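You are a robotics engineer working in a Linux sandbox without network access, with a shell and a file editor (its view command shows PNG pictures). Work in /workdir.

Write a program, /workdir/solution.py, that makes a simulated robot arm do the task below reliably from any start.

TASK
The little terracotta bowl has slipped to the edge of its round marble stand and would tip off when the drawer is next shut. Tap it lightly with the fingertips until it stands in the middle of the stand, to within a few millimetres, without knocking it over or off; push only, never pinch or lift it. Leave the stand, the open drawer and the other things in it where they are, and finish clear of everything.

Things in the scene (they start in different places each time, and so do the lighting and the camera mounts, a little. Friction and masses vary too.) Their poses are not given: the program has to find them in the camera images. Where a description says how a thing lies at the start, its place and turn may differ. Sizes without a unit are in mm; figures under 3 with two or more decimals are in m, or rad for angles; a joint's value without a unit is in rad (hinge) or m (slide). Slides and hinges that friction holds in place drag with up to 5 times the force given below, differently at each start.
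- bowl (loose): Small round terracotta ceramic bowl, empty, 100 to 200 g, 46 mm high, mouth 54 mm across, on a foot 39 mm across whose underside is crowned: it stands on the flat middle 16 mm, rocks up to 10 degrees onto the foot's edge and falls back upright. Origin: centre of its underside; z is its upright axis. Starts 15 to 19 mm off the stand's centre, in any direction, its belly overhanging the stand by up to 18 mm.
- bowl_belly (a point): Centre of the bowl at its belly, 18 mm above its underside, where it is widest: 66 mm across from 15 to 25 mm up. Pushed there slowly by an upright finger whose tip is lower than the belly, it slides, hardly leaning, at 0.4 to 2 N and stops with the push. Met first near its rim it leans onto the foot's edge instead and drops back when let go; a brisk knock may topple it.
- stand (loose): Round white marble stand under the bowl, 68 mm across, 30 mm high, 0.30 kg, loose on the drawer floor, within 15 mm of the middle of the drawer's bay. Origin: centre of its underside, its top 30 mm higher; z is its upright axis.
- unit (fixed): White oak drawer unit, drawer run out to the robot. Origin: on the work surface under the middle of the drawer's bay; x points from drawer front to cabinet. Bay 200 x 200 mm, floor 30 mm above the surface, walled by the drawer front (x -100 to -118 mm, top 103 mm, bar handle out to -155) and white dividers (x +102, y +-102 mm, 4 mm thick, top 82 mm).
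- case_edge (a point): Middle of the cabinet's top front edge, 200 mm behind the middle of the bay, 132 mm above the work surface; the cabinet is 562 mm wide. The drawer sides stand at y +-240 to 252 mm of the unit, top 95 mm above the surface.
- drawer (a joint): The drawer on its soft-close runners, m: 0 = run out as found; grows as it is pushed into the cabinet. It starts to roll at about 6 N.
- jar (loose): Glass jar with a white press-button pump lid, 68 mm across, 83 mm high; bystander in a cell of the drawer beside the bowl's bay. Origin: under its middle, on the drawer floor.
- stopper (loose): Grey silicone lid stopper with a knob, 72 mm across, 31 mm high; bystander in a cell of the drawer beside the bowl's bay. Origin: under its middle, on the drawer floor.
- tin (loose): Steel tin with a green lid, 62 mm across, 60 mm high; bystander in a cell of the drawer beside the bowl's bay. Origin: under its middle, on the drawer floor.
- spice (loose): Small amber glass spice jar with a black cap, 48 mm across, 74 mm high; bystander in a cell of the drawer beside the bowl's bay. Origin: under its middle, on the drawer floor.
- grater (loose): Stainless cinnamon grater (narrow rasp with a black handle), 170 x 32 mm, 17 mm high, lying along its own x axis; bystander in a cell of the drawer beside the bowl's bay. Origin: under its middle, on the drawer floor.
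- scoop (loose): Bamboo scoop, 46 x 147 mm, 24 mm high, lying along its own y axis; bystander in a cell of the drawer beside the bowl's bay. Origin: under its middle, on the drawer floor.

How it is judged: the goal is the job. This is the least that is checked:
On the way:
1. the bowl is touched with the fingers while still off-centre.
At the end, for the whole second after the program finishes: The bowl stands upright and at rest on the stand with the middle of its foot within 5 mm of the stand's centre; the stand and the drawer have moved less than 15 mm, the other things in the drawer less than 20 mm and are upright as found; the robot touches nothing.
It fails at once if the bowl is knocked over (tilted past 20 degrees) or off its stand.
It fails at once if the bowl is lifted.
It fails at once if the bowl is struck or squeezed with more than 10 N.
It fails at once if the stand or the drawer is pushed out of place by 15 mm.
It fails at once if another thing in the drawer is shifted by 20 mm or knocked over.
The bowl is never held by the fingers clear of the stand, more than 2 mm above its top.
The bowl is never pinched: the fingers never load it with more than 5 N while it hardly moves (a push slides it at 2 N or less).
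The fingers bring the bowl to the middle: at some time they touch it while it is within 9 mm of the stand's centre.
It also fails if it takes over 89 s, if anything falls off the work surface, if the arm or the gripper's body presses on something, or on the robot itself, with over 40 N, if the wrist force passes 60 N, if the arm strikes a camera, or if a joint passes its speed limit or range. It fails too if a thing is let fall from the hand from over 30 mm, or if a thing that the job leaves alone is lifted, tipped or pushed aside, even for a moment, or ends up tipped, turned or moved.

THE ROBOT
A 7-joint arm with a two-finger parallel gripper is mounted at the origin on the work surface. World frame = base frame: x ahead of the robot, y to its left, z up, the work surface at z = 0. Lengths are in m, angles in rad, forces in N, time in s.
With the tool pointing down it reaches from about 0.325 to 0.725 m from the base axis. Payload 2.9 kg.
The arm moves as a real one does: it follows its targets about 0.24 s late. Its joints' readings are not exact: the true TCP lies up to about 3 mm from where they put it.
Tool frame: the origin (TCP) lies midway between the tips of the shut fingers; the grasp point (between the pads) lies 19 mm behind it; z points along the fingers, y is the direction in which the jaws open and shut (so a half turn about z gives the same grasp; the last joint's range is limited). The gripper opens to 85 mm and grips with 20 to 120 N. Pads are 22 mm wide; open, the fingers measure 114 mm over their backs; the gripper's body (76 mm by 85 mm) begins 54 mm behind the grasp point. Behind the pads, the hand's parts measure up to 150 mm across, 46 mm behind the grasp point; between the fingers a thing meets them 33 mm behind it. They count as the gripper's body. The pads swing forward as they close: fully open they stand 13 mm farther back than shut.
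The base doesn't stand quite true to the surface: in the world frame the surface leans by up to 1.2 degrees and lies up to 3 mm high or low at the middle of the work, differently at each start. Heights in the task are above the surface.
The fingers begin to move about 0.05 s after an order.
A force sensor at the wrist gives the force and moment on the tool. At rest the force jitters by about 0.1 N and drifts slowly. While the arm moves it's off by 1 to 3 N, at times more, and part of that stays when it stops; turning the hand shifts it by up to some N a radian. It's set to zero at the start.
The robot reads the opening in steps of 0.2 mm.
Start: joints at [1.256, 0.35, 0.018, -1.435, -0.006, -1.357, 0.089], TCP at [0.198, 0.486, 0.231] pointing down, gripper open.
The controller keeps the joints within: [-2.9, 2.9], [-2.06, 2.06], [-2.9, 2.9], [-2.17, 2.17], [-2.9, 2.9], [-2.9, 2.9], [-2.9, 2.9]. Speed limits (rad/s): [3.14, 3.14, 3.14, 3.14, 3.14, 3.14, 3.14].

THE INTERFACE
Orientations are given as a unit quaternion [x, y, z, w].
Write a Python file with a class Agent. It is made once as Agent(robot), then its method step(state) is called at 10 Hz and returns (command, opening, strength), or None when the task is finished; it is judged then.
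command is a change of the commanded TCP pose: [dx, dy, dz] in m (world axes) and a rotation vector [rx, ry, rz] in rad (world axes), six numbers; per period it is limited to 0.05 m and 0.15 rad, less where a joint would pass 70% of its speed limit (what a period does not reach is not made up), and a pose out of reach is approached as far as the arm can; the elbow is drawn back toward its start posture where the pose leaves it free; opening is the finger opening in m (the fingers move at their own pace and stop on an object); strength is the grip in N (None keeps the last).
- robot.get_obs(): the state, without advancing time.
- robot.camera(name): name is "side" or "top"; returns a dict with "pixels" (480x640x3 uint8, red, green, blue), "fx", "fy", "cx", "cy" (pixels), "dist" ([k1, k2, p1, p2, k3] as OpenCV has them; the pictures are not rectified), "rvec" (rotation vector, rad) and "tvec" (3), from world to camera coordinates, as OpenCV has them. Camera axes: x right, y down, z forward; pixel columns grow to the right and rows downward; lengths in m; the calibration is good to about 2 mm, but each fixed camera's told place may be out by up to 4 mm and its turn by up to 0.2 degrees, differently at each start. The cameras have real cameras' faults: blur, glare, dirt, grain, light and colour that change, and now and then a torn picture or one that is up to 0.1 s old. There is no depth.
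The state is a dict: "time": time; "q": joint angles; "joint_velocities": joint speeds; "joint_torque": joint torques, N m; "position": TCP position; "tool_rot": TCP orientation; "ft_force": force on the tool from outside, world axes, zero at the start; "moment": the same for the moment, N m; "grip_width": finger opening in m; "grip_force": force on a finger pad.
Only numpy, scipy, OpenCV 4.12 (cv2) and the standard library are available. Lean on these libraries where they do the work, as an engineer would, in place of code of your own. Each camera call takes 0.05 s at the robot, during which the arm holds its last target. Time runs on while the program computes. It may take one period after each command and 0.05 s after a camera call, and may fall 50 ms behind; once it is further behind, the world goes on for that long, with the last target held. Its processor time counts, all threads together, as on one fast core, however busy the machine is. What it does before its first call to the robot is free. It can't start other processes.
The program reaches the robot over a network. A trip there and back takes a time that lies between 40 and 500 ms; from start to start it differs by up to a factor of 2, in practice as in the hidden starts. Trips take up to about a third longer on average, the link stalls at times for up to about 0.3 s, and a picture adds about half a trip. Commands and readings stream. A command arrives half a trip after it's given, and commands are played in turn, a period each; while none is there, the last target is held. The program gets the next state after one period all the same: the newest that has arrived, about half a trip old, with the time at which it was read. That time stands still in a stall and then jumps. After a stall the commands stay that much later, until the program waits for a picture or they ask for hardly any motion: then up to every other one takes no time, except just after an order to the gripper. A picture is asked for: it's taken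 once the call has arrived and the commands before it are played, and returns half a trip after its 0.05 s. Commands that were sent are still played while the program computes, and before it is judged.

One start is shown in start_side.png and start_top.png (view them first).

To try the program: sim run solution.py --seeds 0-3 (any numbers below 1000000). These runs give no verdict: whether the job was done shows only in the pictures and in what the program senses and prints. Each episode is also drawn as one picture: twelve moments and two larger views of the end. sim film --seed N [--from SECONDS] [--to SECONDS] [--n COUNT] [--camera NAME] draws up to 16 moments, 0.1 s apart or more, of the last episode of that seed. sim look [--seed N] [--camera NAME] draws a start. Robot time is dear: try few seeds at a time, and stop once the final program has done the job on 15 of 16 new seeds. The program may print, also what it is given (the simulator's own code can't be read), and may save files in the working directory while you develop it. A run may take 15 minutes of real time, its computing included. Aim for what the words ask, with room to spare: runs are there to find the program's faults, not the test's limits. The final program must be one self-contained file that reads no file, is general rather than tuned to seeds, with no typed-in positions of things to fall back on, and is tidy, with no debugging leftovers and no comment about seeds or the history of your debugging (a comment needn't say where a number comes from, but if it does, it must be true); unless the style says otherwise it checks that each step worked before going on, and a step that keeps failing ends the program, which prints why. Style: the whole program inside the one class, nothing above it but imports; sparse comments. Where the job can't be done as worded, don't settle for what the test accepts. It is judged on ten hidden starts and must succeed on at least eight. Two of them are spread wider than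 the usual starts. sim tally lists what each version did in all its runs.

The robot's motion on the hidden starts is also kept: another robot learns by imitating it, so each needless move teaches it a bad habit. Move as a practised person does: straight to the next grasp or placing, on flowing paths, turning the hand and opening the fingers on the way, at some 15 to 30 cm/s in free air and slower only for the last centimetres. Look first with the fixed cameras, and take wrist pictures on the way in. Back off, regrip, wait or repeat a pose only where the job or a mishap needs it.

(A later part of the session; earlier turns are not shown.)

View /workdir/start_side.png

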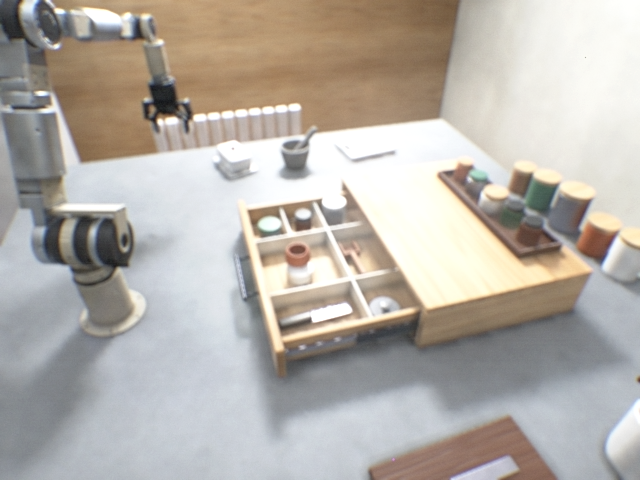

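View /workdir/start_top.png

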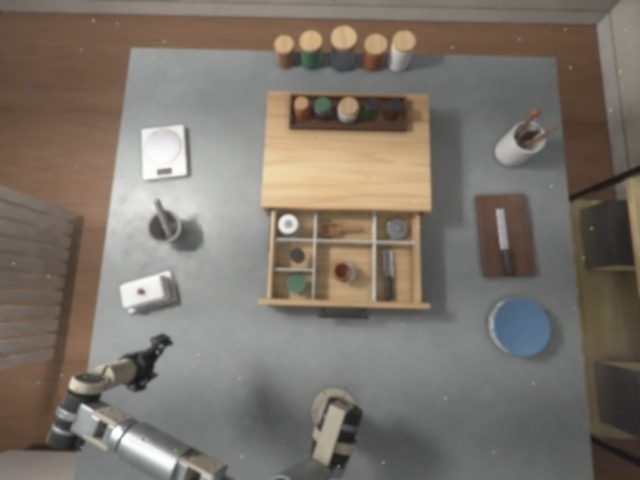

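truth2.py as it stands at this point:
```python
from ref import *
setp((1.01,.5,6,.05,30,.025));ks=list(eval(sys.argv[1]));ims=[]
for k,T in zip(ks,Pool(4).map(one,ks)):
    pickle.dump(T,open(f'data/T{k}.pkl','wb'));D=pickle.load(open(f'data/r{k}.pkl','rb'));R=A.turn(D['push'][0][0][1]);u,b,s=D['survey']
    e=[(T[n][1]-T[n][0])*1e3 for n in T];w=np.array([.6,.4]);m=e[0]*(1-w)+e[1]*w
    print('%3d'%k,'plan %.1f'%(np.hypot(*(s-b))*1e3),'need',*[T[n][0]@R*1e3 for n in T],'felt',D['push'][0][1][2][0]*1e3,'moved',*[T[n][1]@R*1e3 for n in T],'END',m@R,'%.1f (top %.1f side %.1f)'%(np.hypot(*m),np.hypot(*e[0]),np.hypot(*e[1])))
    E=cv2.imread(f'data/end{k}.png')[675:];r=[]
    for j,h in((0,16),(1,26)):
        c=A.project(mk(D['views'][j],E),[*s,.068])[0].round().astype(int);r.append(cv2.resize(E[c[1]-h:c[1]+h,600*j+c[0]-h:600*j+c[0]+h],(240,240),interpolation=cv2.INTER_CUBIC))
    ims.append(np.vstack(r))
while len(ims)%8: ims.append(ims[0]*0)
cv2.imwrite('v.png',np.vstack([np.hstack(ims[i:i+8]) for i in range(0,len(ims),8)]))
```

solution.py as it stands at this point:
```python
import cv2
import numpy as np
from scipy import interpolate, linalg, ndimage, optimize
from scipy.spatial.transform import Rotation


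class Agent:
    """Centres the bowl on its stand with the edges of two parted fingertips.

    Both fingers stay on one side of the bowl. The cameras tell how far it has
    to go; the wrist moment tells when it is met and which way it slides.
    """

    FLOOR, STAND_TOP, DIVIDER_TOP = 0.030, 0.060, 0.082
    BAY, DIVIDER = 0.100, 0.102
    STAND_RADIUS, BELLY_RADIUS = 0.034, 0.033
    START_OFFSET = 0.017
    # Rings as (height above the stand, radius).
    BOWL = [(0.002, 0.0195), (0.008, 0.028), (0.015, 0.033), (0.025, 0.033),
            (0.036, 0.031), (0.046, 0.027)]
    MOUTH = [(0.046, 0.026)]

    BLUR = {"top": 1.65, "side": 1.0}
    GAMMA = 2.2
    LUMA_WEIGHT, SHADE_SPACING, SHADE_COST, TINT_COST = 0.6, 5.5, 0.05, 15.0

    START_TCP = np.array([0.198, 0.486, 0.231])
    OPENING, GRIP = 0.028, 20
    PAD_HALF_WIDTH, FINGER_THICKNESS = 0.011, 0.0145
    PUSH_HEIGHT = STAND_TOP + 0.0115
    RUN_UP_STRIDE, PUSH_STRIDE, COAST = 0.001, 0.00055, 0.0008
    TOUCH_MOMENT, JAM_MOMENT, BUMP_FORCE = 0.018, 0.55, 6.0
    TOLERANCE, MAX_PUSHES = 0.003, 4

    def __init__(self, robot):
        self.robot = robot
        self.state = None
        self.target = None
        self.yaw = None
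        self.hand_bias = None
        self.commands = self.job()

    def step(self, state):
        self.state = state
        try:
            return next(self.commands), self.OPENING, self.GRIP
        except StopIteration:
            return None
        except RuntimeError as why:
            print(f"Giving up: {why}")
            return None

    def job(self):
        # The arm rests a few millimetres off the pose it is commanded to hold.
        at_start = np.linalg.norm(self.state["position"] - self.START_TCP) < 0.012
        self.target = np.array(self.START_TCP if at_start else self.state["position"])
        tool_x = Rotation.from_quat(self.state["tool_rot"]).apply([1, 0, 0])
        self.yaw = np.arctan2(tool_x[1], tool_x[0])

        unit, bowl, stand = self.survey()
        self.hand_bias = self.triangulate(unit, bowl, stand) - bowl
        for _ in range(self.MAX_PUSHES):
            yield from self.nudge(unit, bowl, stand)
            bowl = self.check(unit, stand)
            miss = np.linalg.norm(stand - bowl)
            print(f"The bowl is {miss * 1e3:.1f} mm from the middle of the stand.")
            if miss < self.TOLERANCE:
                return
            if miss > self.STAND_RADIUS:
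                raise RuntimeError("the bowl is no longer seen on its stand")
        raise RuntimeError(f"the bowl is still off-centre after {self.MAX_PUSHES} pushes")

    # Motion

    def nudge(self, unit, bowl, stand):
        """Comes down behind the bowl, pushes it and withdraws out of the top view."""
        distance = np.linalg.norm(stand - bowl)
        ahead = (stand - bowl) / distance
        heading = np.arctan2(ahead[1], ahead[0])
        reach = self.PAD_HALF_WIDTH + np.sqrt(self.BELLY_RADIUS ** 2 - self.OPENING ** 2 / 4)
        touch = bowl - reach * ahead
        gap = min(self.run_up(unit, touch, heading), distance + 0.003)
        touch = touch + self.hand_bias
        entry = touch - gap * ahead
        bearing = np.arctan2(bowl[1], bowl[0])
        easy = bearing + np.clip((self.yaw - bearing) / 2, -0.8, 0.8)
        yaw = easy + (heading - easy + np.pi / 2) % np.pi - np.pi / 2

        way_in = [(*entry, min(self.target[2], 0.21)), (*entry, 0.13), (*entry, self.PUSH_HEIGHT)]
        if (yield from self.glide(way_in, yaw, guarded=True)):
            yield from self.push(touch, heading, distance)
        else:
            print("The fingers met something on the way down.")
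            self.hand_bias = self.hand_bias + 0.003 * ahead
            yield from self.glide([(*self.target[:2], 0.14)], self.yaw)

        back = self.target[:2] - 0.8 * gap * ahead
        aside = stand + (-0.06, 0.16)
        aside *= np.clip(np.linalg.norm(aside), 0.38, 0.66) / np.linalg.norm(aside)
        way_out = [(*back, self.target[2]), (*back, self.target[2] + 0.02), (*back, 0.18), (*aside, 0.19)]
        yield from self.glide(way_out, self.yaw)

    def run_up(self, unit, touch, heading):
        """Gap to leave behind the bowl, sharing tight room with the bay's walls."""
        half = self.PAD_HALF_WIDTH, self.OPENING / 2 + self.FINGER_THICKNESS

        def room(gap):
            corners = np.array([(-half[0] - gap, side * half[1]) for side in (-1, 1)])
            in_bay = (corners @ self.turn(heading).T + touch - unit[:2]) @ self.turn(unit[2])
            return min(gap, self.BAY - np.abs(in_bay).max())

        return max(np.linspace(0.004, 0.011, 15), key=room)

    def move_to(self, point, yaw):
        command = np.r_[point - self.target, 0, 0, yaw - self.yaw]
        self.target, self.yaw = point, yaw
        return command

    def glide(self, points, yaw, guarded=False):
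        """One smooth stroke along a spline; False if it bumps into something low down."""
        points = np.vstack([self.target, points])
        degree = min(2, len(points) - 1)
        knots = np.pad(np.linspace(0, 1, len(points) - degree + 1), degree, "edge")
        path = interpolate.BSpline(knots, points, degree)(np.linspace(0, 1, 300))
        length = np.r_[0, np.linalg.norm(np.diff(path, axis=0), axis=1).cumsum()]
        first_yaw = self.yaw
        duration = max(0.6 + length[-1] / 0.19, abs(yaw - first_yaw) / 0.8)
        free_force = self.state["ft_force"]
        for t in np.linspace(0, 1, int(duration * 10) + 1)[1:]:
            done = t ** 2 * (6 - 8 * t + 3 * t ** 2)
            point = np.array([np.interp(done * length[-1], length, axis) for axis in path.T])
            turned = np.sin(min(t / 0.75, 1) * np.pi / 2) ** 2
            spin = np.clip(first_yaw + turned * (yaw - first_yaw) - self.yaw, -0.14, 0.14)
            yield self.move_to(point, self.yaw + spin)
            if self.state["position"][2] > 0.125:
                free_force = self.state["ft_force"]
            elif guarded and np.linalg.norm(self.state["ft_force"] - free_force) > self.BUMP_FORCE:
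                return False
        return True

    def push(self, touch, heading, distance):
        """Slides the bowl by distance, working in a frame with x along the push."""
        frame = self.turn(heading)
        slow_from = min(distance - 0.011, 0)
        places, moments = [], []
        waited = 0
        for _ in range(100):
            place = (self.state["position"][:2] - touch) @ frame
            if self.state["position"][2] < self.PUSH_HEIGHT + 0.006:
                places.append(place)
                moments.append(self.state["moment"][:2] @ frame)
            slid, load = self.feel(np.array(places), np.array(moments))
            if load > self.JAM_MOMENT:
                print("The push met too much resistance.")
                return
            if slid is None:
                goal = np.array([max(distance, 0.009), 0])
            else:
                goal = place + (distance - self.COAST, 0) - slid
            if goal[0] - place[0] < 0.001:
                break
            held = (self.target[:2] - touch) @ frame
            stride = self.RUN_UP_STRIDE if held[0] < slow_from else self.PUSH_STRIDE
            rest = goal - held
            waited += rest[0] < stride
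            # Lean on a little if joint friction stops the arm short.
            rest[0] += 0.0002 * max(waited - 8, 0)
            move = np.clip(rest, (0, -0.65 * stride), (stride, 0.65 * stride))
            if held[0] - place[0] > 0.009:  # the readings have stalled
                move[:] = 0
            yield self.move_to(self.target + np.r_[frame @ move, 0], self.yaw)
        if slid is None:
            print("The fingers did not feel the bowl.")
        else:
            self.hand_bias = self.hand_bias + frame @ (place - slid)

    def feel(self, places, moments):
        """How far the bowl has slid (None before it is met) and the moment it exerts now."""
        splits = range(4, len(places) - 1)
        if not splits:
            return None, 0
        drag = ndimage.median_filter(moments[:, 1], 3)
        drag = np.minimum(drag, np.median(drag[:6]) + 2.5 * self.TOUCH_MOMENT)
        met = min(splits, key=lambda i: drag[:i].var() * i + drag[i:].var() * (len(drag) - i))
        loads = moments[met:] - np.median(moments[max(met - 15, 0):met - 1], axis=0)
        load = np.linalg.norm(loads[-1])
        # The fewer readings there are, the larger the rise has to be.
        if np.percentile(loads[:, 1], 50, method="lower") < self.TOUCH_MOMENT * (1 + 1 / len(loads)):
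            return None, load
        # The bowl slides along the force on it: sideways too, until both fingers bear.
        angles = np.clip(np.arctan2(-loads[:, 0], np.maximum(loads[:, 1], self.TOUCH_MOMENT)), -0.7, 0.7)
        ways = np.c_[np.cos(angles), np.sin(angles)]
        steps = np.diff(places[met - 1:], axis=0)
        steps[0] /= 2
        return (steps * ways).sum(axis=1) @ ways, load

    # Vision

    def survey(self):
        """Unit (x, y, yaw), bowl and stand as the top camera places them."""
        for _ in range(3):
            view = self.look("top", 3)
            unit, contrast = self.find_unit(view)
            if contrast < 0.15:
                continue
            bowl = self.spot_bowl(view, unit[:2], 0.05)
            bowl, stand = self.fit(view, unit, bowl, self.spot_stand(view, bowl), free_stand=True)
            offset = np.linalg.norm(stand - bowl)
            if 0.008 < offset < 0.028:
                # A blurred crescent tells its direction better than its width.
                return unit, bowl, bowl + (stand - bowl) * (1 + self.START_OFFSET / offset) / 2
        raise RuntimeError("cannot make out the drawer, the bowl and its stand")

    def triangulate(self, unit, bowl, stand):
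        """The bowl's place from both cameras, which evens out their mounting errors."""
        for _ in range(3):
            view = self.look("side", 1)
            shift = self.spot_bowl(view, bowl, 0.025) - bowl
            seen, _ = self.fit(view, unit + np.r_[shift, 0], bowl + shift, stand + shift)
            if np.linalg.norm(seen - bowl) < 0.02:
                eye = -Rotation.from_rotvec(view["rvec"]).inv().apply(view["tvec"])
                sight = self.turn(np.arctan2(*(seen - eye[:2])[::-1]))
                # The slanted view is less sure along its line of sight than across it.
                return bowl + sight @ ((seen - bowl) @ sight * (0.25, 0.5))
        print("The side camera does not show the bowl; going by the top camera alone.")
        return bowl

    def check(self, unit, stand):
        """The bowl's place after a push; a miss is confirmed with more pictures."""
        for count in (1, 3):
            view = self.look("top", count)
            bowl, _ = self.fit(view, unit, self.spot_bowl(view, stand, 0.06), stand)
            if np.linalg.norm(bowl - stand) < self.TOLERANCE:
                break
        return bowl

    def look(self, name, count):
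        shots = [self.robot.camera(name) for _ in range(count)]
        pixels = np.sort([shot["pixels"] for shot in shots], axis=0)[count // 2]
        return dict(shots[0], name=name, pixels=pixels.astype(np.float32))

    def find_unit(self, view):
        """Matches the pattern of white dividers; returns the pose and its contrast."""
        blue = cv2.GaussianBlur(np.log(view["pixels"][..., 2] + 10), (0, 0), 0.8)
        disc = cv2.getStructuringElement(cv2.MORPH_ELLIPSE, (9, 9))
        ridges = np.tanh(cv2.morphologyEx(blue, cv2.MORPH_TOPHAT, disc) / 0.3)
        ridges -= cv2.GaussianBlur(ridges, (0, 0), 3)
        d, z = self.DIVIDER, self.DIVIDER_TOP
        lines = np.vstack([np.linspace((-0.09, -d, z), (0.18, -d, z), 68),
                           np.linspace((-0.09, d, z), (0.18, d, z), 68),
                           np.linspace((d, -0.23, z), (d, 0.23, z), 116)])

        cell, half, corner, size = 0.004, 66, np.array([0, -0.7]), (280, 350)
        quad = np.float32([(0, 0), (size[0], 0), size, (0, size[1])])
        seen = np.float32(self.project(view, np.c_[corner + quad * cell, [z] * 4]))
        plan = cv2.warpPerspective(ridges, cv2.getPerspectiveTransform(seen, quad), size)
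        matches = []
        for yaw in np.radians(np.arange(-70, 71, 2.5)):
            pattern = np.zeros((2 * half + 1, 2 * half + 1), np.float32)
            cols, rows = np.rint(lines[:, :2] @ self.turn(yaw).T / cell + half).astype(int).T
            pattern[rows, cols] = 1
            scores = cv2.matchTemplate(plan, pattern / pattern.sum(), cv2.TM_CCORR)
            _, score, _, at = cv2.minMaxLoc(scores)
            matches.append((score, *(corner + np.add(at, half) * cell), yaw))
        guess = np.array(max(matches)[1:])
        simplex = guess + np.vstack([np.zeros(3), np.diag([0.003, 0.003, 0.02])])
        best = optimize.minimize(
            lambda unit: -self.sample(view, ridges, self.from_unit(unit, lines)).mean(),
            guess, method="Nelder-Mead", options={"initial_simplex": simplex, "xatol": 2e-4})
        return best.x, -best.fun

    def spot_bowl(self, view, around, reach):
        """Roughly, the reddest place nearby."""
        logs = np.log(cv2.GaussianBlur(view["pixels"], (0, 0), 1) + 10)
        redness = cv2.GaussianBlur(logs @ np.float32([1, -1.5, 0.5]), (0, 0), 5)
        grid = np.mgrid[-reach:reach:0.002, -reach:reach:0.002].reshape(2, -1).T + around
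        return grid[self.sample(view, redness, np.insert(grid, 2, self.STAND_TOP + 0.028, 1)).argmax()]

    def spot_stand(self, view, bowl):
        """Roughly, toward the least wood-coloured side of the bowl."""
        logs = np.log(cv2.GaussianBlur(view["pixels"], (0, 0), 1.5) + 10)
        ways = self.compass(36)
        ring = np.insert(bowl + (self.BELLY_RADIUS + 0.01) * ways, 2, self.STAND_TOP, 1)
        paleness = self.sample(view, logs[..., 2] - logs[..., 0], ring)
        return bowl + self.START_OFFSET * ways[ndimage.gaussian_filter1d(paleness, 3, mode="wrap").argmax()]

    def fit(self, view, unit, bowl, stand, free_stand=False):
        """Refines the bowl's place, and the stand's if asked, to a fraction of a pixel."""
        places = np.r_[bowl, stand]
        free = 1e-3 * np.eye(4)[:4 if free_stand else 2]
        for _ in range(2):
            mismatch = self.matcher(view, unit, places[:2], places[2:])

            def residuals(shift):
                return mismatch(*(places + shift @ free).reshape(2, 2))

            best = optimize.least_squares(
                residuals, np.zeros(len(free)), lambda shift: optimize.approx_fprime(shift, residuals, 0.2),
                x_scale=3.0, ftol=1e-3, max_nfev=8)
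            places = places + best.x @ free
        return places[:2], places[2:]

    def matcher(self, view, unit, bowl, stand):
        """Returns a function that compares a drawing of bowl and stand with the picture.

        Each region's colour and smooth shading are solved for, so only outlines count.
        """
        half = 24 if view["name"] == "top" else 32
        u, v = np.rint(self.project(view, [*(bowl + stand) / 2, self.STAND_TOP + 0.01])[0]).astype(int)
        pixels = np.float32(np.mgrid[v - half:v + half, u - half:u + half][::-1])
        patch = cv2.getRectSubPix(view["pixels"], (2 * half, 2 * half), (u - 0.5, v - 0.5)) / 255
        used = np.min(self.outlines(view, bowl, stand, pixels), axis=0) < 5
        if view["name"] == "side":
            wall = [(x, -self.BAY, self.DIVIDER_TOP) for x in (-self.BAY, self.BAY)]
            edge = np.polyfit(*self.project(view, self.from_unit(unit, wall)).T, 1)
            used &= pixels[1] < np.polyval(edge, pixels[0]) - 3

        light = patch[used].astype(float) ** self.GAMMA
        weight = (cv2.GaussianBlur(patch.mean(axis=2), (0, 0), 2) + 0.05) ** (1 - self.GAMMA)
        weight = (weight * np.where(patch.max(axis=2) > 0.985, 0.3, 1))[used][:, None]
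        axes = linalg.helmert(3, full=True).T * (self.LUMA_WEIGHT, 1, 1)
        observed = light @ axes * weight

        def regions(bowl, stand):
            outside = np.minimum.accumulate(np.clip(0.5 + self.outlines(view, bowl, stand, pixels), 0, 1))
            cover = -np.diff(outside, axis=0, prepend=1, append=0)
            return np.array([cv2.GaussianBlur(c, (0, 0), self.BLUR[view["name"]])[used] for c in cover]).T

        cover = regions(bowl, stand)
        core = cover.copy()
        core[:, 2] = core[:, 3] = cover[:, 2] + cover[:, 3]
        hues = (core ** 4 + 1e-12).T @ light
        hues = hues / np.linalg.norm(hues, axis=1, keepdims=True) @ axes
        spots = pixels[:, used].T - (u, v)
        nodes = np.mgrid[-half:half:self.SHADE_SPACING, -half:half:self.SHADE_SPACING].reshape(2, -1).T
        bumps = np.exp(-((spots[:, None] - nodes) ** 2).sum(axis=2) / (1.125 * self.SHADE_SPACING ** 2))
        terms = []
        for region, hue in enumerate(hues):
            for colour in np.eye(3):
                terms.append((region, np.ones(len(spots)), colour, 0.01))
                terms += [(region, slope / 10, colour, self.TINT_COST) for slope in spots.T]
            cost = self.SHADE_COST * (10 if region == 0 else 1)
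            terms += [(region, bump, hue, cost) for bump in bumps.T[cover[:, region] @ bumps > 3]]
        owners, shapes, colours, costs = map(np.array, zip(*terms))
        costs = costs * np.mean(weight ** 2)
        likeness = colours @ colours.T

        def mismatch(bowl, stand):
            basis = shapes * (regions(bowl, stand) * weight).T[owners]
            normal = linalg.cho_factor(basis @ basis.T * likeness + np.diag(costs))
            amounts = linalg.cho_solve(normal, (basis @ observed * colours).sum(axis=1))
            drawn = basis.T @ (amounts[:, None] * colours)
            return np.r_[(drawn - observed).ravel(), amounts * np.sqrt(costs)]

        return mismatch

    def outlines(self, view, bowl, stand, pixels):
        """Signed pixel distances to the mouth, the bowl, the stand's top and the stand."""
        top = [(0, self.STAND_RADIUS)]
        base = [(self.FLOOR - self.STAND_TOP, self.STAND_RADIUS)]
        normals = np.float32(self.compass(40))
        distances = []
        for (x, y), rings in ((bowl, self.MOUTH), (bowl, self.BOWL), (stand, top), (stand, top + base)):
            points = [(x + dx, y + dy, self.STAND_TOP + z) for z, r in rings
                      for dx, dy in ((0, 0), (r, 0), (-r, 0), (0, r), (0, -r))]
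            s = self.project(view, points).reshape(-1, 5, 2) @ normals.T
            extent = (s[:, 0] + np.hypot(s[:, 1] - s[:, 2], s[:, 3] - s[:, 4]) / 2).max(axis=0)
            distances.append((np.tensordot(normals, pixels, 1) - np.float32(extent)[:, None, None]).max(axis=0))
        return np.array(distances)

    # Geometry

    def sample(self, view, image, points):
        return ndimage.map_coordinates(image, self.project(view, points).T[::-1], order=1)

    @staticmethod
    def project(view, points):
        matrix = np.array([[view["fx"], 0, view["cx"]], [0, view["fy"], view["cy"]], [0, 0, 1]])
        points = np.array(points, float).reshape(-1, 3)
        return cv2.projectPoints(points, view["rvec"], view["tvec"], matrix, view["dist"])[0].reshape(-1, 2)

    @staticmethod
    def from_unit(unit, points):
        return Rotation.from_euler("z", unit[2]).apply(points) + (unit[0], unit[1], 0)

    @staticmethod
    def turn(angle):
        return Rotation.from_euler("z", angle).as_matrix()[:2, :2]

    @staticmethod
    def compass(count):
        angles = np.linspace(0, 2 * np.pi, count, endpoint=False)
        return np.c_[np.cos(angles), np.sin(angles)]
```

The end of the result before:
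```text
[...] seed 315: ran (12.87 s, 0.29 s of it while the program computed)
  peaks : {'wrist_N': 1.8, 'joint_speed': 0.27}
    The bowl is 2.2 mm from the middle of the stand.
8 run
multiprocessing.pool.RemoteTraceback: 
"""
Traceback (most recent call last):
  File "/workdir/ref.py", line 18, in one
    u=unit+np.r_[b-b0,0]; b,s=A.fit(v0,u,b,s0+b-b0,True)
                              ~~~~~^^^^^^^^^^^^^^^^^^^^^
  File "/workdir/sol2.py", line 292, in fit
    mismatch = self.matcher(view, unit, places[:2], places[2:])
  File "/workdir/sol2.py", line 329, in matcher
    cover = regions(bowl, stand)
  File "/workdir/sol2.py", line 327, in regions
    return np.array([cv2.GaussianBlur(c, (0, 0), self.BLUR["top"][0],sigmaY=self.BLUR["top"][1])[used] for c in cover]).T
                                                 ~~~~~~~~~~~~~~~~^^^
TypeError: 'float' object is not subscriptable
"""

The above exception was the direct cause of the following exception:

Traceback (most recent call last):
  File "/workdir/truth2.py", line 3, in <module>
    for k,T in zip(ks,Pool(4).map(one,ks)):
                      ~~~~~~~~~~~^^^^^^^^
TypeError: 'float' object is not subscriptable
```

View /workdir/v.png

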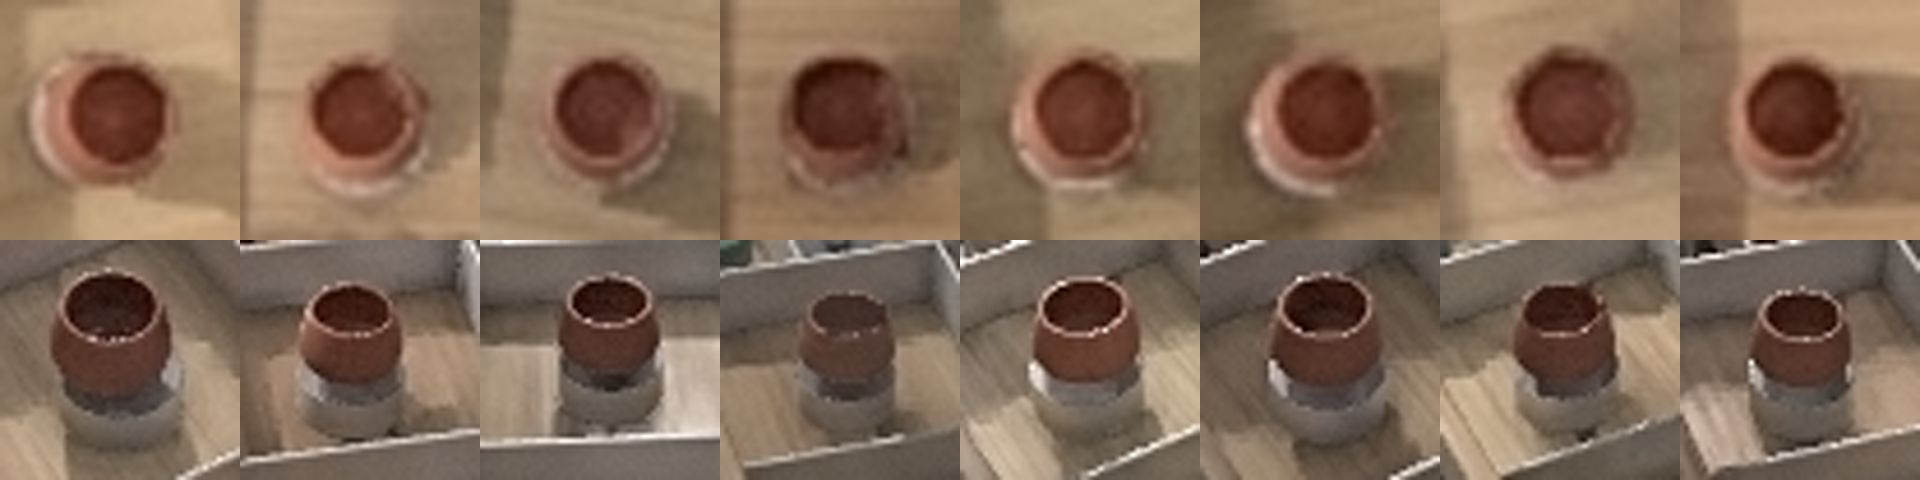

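```bash
cd /workdir; python3 - <<'E'
s=open('solution.py').read()
def r(a,b):
    global s
    assert s.count(a)==1,a; s=s.replace(a,b)
r("core[:, 2] = core[:, 3] = cover[:, 2] + cover[:, 3]","core[:, 3] = core[:, 4] = cover[:, 3] + cover[:, 4]")
r("(bowl, self.MOUTH), ","(bowl, self.MOUTH), (bowl, [(.046,.027)]), ")
r("region == 0","region < 2")
open('sol2.py','w').write(s)
import cv2,numpy as np,pickle
from solution import Agent as A
o=[]
for k in range(300,316):
    D=pickle.load(open(f'data/r{k}.pkl','rb'));u,v=(A.project(D['views'][0],A.from_unit(D['survey'][0],[(.04,0,.06)]))[0]*600/640).astype(int)
    a=cv2.imread(f'data/start{k}top.png')[:450,:600];b=cv2.imread(f'data/end{k}.png')[675:,:600]
    o.append(cv2.resize(np.dstack([b[...,1],b[...,1],a[...,1]])[v-70:v+70,u-100:u+100],None,fx=2,fy=2))
cv2.imwrite('w.png',np.vstack([np.hstack(o[i:i+4]) for i in range(0,16,4)]))
E
python3 truth2.py "range(300,316)"; sim run solution.py --seeds 300; sim tally; cp $(ls -t pics/film_*_300.png | head -1) last.png; md5sum solution.py; sed -n 1,195p solution.py
```

View /workdir/v.png

View /workdir/w.png

View /workdir/last.png

```text
300 plan 16.8 need [16.2 -0.8] [ 15.8   2.2] felt [15.1 -0.6] moved [17.4 -1.2] [ 16.6   1.2] END [ 1.1 -0.7] 1.2 (top 1.3 side 1.2)
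301 plan 15.0 need [ 14.1   0.7] [15.2 -0.1] felt [ 13.5   0.6] moved [ 14.1   0.2] [13.6 -1.5] END [-0.9 -0.8] 1.2 (top 0.6 side 2.1)
302 plan 16.9 need [ 18.5   1.2] [ 14.9   0.9] felt [15.5 -1.1] moved [17.3 -1.3] [16.3 -2.3] END [-0.1 -3.0] 3.0 (top 2.8 side 3.4)
303 plan 17.2 need [16.4 -0.5] [ 15.6   1.3] felt [15.5 -0.4] moved [17.1 -0.2] [ 15.4   0.6] END [ 0.2 -0.3] 0.4 (top 0.7 side 0.8)
304 plan 16.5 need [ 15.1   0.7] [ 16.1   1.4] felt [ 14.8   0.4] moved [ 14.2   0.8] [ 15.3   2.1] END [-0.7  0.4] 0.9 (top 0.8 side 1.1)
305 plan 16.6 need [ 15.8   0.1] [ 14.8   1.2] felt [15.2 -0.7] moved [15.8 -1.3] [ 15.6   0.7] END [ 0.5 -1.0] 1.1 (top 1.4 side 0.9)
306 plan 14.9 need [ 12.3   0.7] [14.9 -0.4] felt [ 13.3   0.4] moved [ 13.6   0.2] [ 15.0   0.8] END [ 0.5  0.2] 0.6 (top 1.4 side 1.3)
307 plan 18.2 need [15.7 -1.9] [15.5 -0.2] felt [16.4 -0.3] moved [16.7 -1.8] [17.6 -0.8] END [ 1.4 -0.3] 1.4 (top 0.9 side 2.2)
308 plan 17.4 need [ 17.0   0.6] [ 14.6   1.6] felt [15.8 -0.9] moved [ 16.6   0.7] [ 14.4   1.9] END [-0.3  0.3] 0.4 (top 0.5 side 0.4)
309 plan 16.0 need [16.3 -0.2] [19.9 -0.3] felt [ 14.3   0.8] moved [ 15.7   0.6] [ 16.6   0.1] END [-1.8  0.3] 1.8 (top 1.0 side 3.3)
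310 plan 18.1 need [17.0 -0.3] [ 16.1   0.3] felt [16.6 -0.4] moved [16.8 -1.1] [17.0 -0.5] END [ 0.4 -0.9] 1.0 (top 0.8 side 1.2)
311 plan 17.7 need [ 17.8   0.1] [ 16.6   1.0] felt [ 16.2   0.3] moved [ 17.4   0.5] [ 18.2   0.4] END [ 0.7 -0.2] 0.8 (top 0.6 side 1.7)
312 plan 17.5 need [ 18.3   1.2] [ 18.8   4.0] felt [16.0 -0.4] moved [16.6 -0.6] [17.0 -1.8] END [-1.4 -4.0] 4.2 (top 2.5 side 6.0)
313 plan 15.9 need [ 13.9   0.6] [ 14.5   2.7] felt [14.5 -0.7] moved [14.7 -1.7] [14.3 -1.1] END [ 0.5 -3.1] 3.1 (top 2.4 side 3.8)
314 plan 18.4 need [19.2 -1.0] [17.9 -0.8] felt [ 16.8   0.2] moved [19.5 -0.5] [ 21.0   0.6] END [ 1.6  1.2] 2.0 (top 0.6 side 3.3)
315 plan 16.8 need [16.0 -0.7] [15.4 -0.3] felt [15.2 -0.5] moved [16.0 -2.8] [14.8 -0.2] END [-0.2 -0.7] 0.8 (top 2.0 side 0.6)
seed 300: ran (13.43 s, 0.53 s of it while the program computed)
  peaks (forces smoothed over 0.04 s; joint_speed as a share of its limit): {'wrist_N': 1.91, 'joint_speed': 0.17}
  printed:
    The bowl is 2.6 mm from the middle of the stand.
seed 300 drawn, picture: /workdir/pics/film_60_300.png
1 run
version 1, cap.py: 6 runs, on seeds 0-5; peak wrist force 1 N, highest fall 0 mm, largest shift of a thing to be left alone 0 mm
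version 2, exp.py: 4 runs, on seeds 0-3; peak wrist force 2 N, highest fall 0 mm, largest shift of a thing to be left alone 0 mm
version 3, expb.py: 3 runs, on seeds 0-2; peak wrist force 2 N, highest fall 0 mm, largest shift of a thing to be left alone 0 mm
version 4, expv.py: 3 runs, on seeds 0-2; peak wrist force 2 N, highest fall 0 mm, largest shift of a thing to be left alone 0 mm
version 5, dev.py: 8 runs, on seeds 0-7; peak wrist force 2 N, highest fall 0 mm, largest shift of a thing to be left alone 0 mm
version 6, dev.py: 3 runs, on seeds 10-12; peak wrist force 3 N, highest fall 0 mm, largest shift of a thing to be left alone 0 mm
version 7, dev.py: 8 runs, on seeds 100-107; peak wrist force 3 N, highest fall 0 mm, largest shift of a thing to be left alone 0 mm
version 8, dev.py: 8 runs, on seeds 103,107,200-205; peak wrist force 3 N, highest fall 0 mm, largest shift of a thing to be left alone 0 mm
version 9, dev.py: 16 runs, on seeds 300-315; peak wrist force 2 N, highest fall 0 mm, largest shift of a thing to be left alone 0 mm
version 10, solution.py as it stands: 1 runs, on seeds 300; peak wrist force 2 N, highest fall 0 mm, largest shift of a thing to be left alone 0 mm
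b170b7d9a54215615dc35a41c8a57cb7  solution.py
import cv2
import numpy as np
from scipy import interpolate, linalg, ndimage, optimize
from scipy.spatial.transform import Rotation


class Agent:
    """Centres the bowl on its stand with the edges of two parted fingertips.

    Both fingers stay on one side of the bowl. The cameras tell how far it has
    to go; the wrist moment tells when it is met and which way it slides.
    """

    FLOOR, STAND_TOP, DIVIDER_TOP = 0.030, 0.060, 0.082
    BAY, DIVIDER = 0.100, 0.102
    STAND_RADIUS, BELLY_RADIUS = 0.034, 0.033
    START_OFFSET = 0.017
    # Rings as (height above the stand, radius).
    BOWL = [(0.002, 0.0195), (0.008, 0.028), (0.015, 0.033), (0.025, 0.033),
            (0.036, 0.031), (0.046, 0.027)]
    MOUTH = [(0.046, 0.026)]

    BLUR = {"top": 1.65, "side": 1.0}
    GAMMA = 2.2
    LUMA_WEIGHT, SHADE_SPACING, SHADE_COST, TINT_COST = 0.6, 5.5, 0.05, 15.0

    START_TCP = np.array([0.198, 0.486, 0.231])
    OPENING, GRIP = 0.028, 20
    PAD_HALF_WIDTH, FINGER_THICKNESS = 0.011, 0.0145
    PUSH_HEIGHT = STAND_TOP + 0.0115
    RUN_UP_STRIDE, PUSH_STRIDE, COAST = 0.001, 0.00055, 0.0008
    TOUCH_MOMENT, JAM_MOMENT, BUMP_FORCE = 0.018, 0.55, 6.0
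    TOLERANCE, MAX_PUSHES = 0.003, 4

    def __init__(self, robot):
        self.robot = robot
        self.state = None
        self.target = None
        self.yaw = None
        self.hand_bias = None
        self.commands = self.job()

    def step(self, state):
        self.state = state
        try:
            return next(self.commands), self.OPENING, self.GRIP
        except StopIteration:
            return None
        except RuntimeError as why:
            print(f"Giving up: {why}")
            return None

    def job(self):
        # The arm rests a few millimetres off the pose it is commanded to hold.
        at_start = np.linalg.norm(self.state["position"] - self.START_TCP) < 0.012
        self.target = np.array(self.START_TCP if at_start else self.state["position"])
        tool_x = Rotation.from_quat(self.state["tool_rot"]).apply([1, 0, 0])
        self.yaw = np.arctan2(tool_x[1], tool_x[0])

        unit, bowl, stand = self.survey()
        self.hand_bias = self.triangulate(unit, bowl, stand) - bowl
        for _ in range(self.MAX_PUSHES):
            yield from self.nudge(unit, bowl, stand)
            bowl = self.check(unit, stand)
            miss = np.linalg.norm(stand - bowl)
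            print(f"The bowl is {miss * 1e3:.1f} mm from the middle of the stand.")
            if miss < self.TOLERANCE:
                return
            if miss > self.STAND_RADIUS:
                raise RuntimeError("the bowl is no longer seen on its stand")
        raise RuntimeError(f"the bowl is still off-centre after {self.MAX_PUSHES} pushes")

    # Motion

    def nudge(self, unit, bowl, stand):
        """Comes down behind the bowl, pushes it and withdraws out of the top view."""
        distance = np.linalg.norm(stand - bowl)
        ahead = (stand - bowl) / distance
        heading = np.arctan2(ahead[1], ahead[0])
        reach = self.PAD_HALF_WIDTH + np.sqrt(self.BELLY_RADIUS ** 2 - self.OPENING ** 2 / 4)
        touch = bowl - reach * ahead
        gap = min(self.run_up(unit, touch, heading), distance + 0.003)
        touch = touch + self.hand_bias
        entry = touch - gap * ahead
        bearing = np.arctan2(bowl[1], bowl[0])
        easy = bearing + np.clip((self.yaw - bearing) / 2, -0.8, 0.8)
        yaw = easy + (heading - easy + np.pi / 2) % np.pi - np.pi / 2

        way_in = [(*entry, min(self.target[2], 0.21)), (*entry, 0.13), (*entry, self.PUSH_HEIGHT)]
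        if (yield from self.glide(way_in, yaw, guarded=True)):
            yield from self.push(touch, heading, distance)
        else:
            print("The fingers met something on the way down.")
            self.hand_bias = self.hand_bias + 0.003 * ahead
            yield from self.glide([(*self.target[:2], 0.14)], self.yaw)

        back = self.target[:2] - 0.8 * gap * ahead
        aside = stand + (-0.06, 0.16)
        aside *= np.clip(np.linalg.norm(aside), 0.38, 0.66) / np.linalg.norm(aside)
        way_out = [(*back, self.target[2]), (*back, self.target[2] + 0.02), (*back, 0.18), (*aside, 0.19)]
        yield from self.glide(way_out, self.yaw)

    def run_up(self, unit, touch, heading):
        """Gap to leave behind the bowl, sharing tight room with the bay's walls."""
        half = self.PAD_HALF_WIDTH, self.OPENING / 2 + self.FINGER_THICKNESS

        def room(gap):
            corners = np.array([(-half[0] - gap, side * half[1]) for side in (-1, 1)])
            in_bay = (corners @ self.turn(heading).T + touch - unit[:2]) @ self.turn(unit[2])
            return min(gap, self.BAY - np.abs(in_bay).max())

        return max(np.linspace(0.004, 0.011, 15), key=room)

    def move_to(self, point, yaw):
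        command = np.r_[point - self.target, 0, 0, yaw - self.yaw]
        self.target, self.yaw = point, yaw
        return command

    def glide(self, points, yaw, guarded=False):
        """One smooth stroke along a spline; False if it bumps into something low down."""
        points = np.vstack([self.target, points])
        degree = min(2, len(points) - 1)
        knots = np.pad(np.linspace(0, 1, len(points) - degree + 1), degree, "edge")
        path = interpolate.BSpline(knots, points, degree)(np.linspace(0, 1, 300))
        length = np.r_[0, np.linalg.norm(np.diff(path, axis=0), axis=1).cumsum()]
        first_yaw = self.yaw
        duration = max(0.6 + length[-1] / 0.19, abs(yaw - first_yaw) / 0.8)
        free_force = self.state["ft_force"]
        for t in np.linspace(0, 1, int(duration * 10) + 1)[1:]:
            done = t ** 2 * (6 - 8 * t + 3 * t ** 2)
            point = np.array([np.interp(done * length[-1], length, axis) for axis in path.T])
            turned = np.sin(min(t / 0.75, 1) * np.pi / 2) ** 2
            spin = np.clip(first_yaw + turned * (yaw - first_yaw) - self.yaw, -0.14, 0.14)
            yield self.move_to(point, self.yaw + spin)
            if self.state["position"][2] > 0.125:
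                free_force = self.state["ft_force"]
            elif guarded and np.linalg.norm(self.state["ft_force"] - free_force) > self.BUMP_FORCE:
                return False
        return True

    def push(self, touch, heading, distance):
        """Slides the bowl by distance, working in a frame with x along the push."""
        frame = self.turn(heading)
        slow_from = min(distance - 0.011, 0)
        places, moments = [], []
        waited = 0
        for _ in range(100):
            place = (self.state["position"][:2] - touch) @ frame
            if self.state["position"][2] < self.PUSH_HEIGHT + 0.006:
                places.append(place)
                moments.append(self.state["moment"][:2] @ frame)
            slid, load = self.feel(np.array(places), np.array(moments))
            if load > self.JAM_MOMENT:
                print("The push met too much resistance.")
                return
            if slid is None:
                goal = np.array([max(distance, 0.009), 0])
            else:
                goal = place + (distance - self.COAST, 0) - slid
            if goal[0] - place[0] < 0.001:
                break
            held = (self.target[:2] - touch) @ frame
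            stride = self.RUN_UP_STRIDE if held[0] < slow_from else self.PUSH_STRIDE
            rest = goal - held
            waited += rest[0] < stride
            # Lean on a little if joint friction stops the arm short.
            rest[0] += 0.0002 * max(waited - 8, 0)
            move = np.clip(rest, (0, -0.65 * stride), (stride, 0.65 * stride))
            if held[0] - place[0] > 0.009:  # the readings have stalled
                move[:] = 0
            yield self.move_to(self.target + np.r_[frame @ move, 0], self.yaw)
        if slid is None:
            print("The fingers did not feel the bowl.")
        else:
            self.hand_bias = self.hand_bias + frame @ (place - slid)

    def feel(self, places, moments):
        """How far the bowl has slid (None before it is met) and the moment it exerts now."""
        splits = range(4, len(places) - 1)
        if not splits:
            return None, 0
        drag = ndimage.median_filter(moments[:, 1], 3)
        drag = np.minimum(drag, np.median(drag[:6]) + 2.5 * self.TOUCH_MOMENT)
        met = min(splits, key=lambda i: drag[:i].var() * i + drag[i:].var() * (len(drag) - i))
        loads = moments[met:] - np.median(moments[max(met - 15, 0):met - 1], axis=0)
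        load = np.linalg.norm(loads[-1])
        # The fewer readings there are, the larger the rise has to be.
        if np.percentile(loads[:, 1], 50, method="lower") < self.TOUCH_MOMENT * (1 + 1 / len(loads)):
            return None, load
        # The bowl slides along the force on it: sideways too, until both fingers bear.
        angles = np.clip(np.arctan2(-loads[:, 0], np.maximum(loads[:, 1], self.TOUCH_MOMENT)), -0.7, 0.7)
        ways = np.c_[np.cos(angles), np.sin(angles)]
        steps = np.diff(places[met - 1:], axis=0)
        steps[0] /= 2
        return (steps * ways).sum(axis=1) @ ways, load
```

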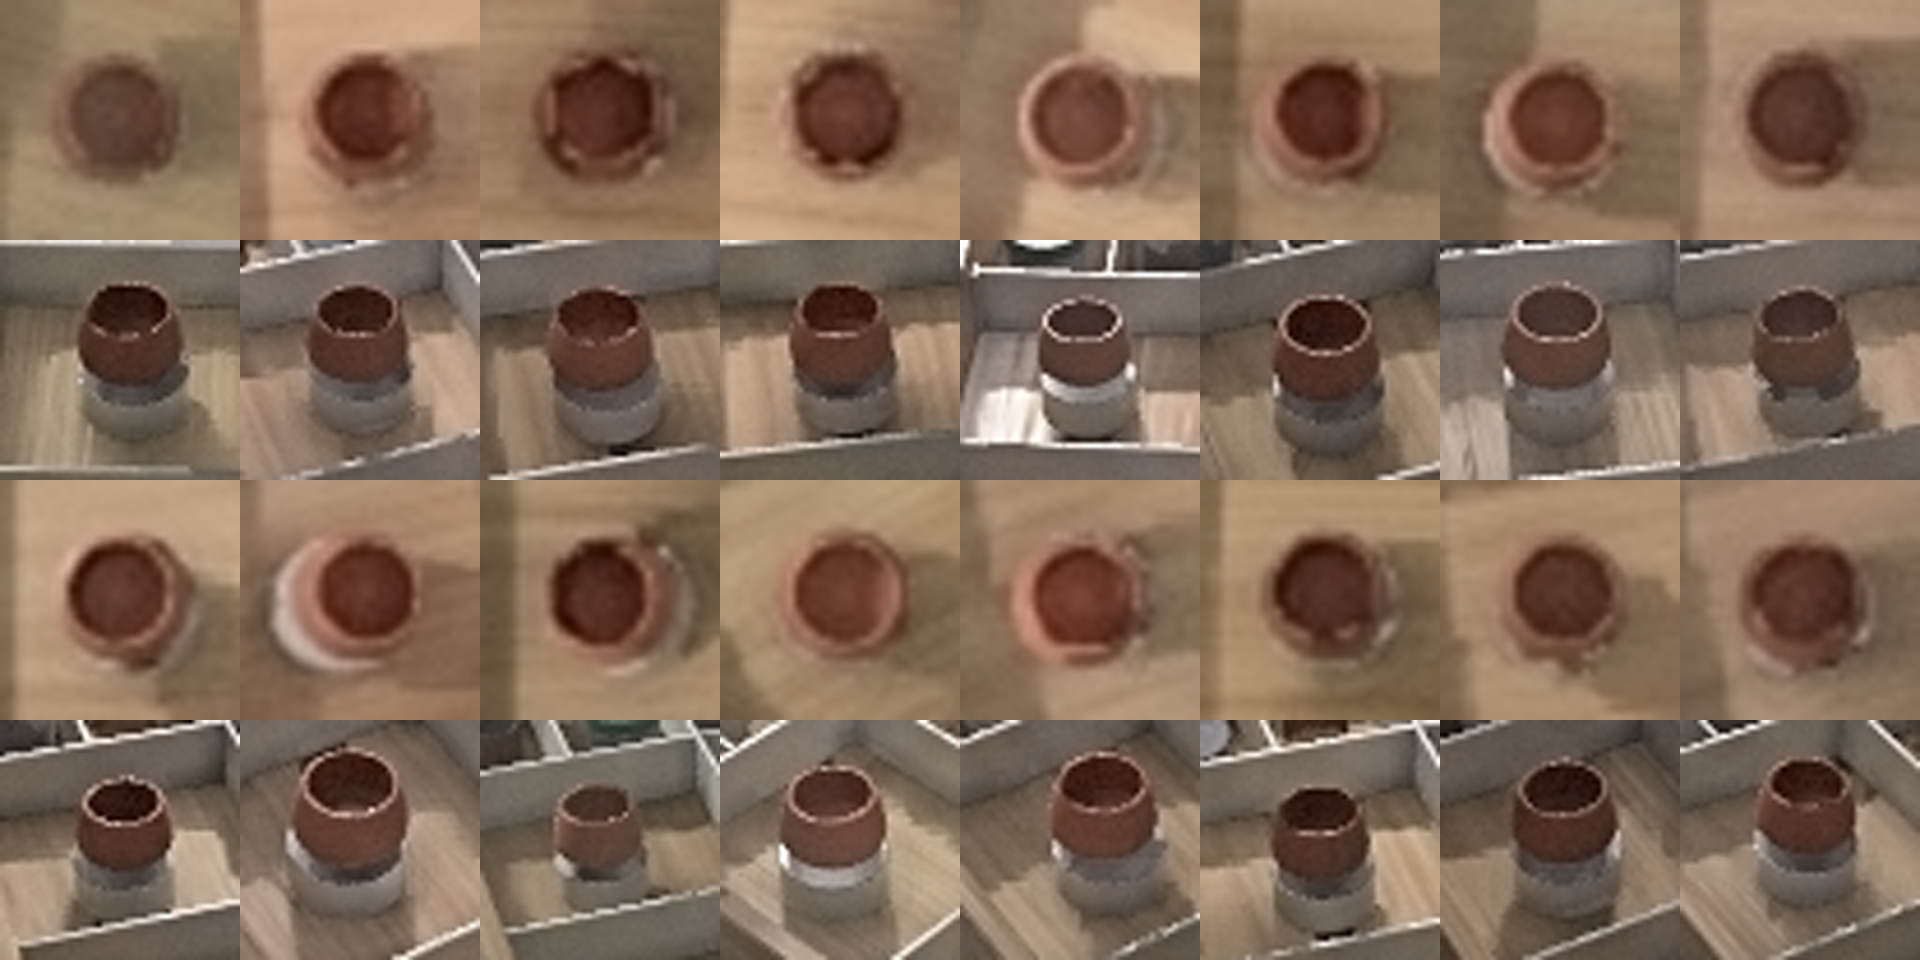

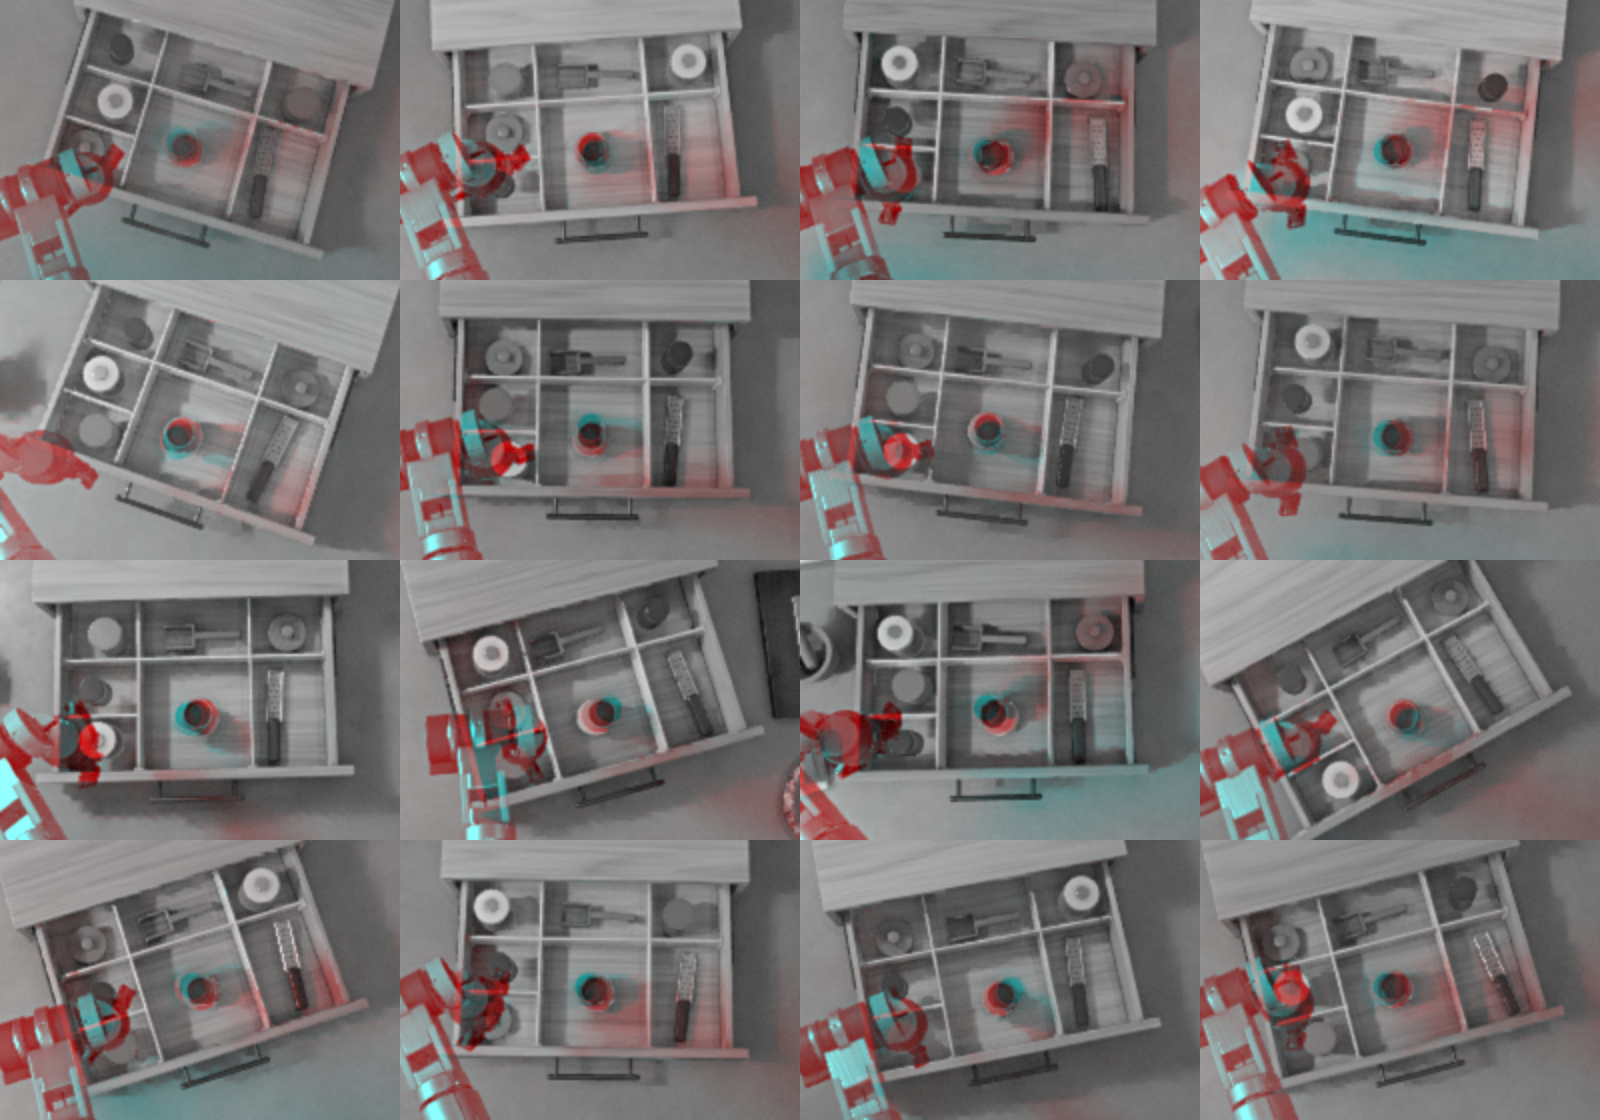

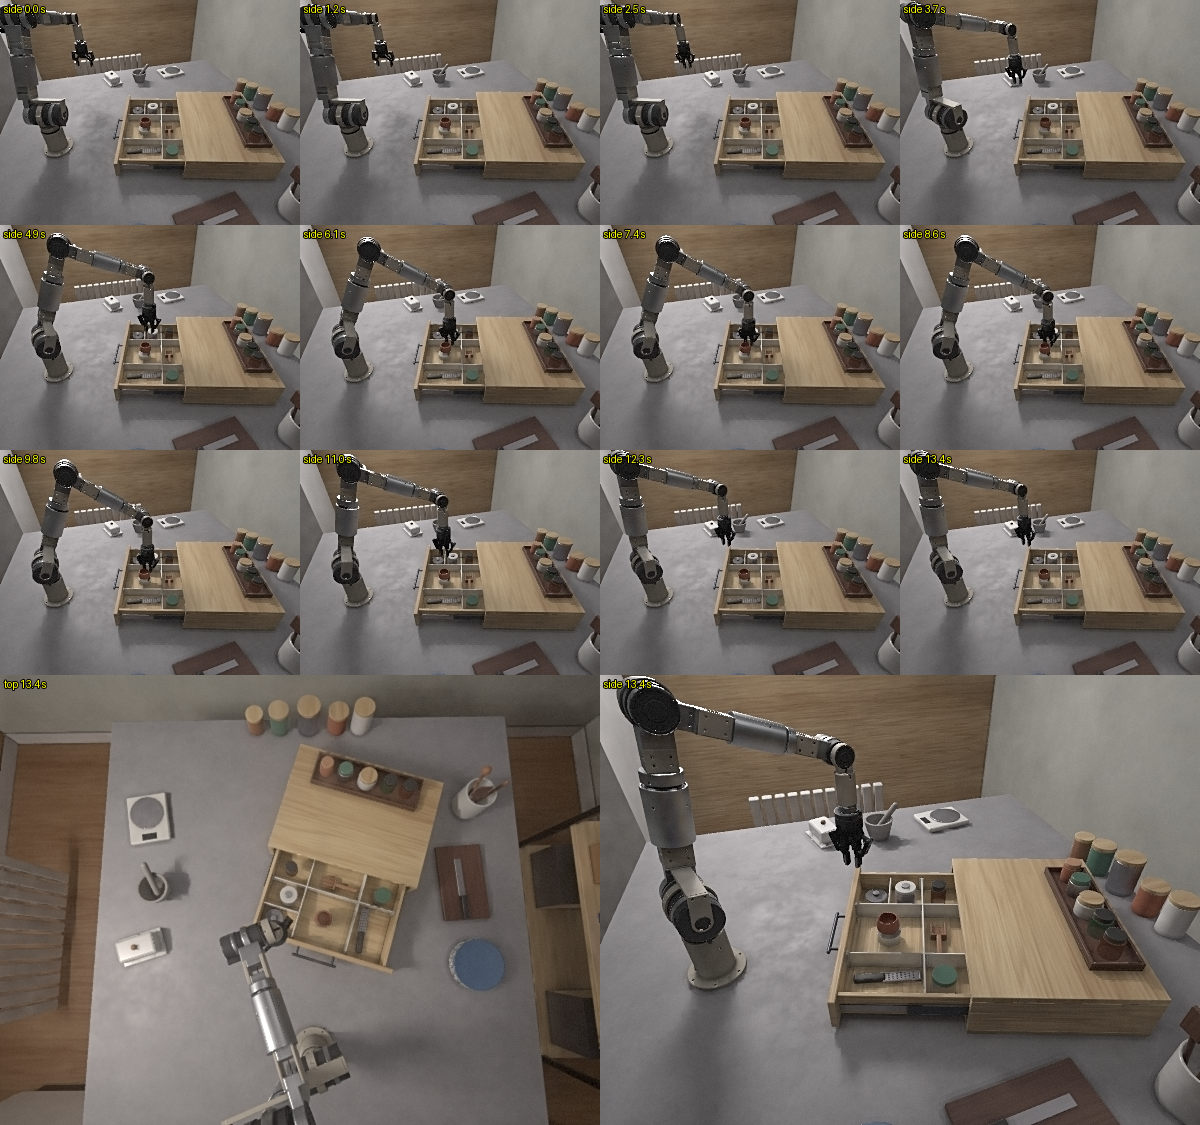

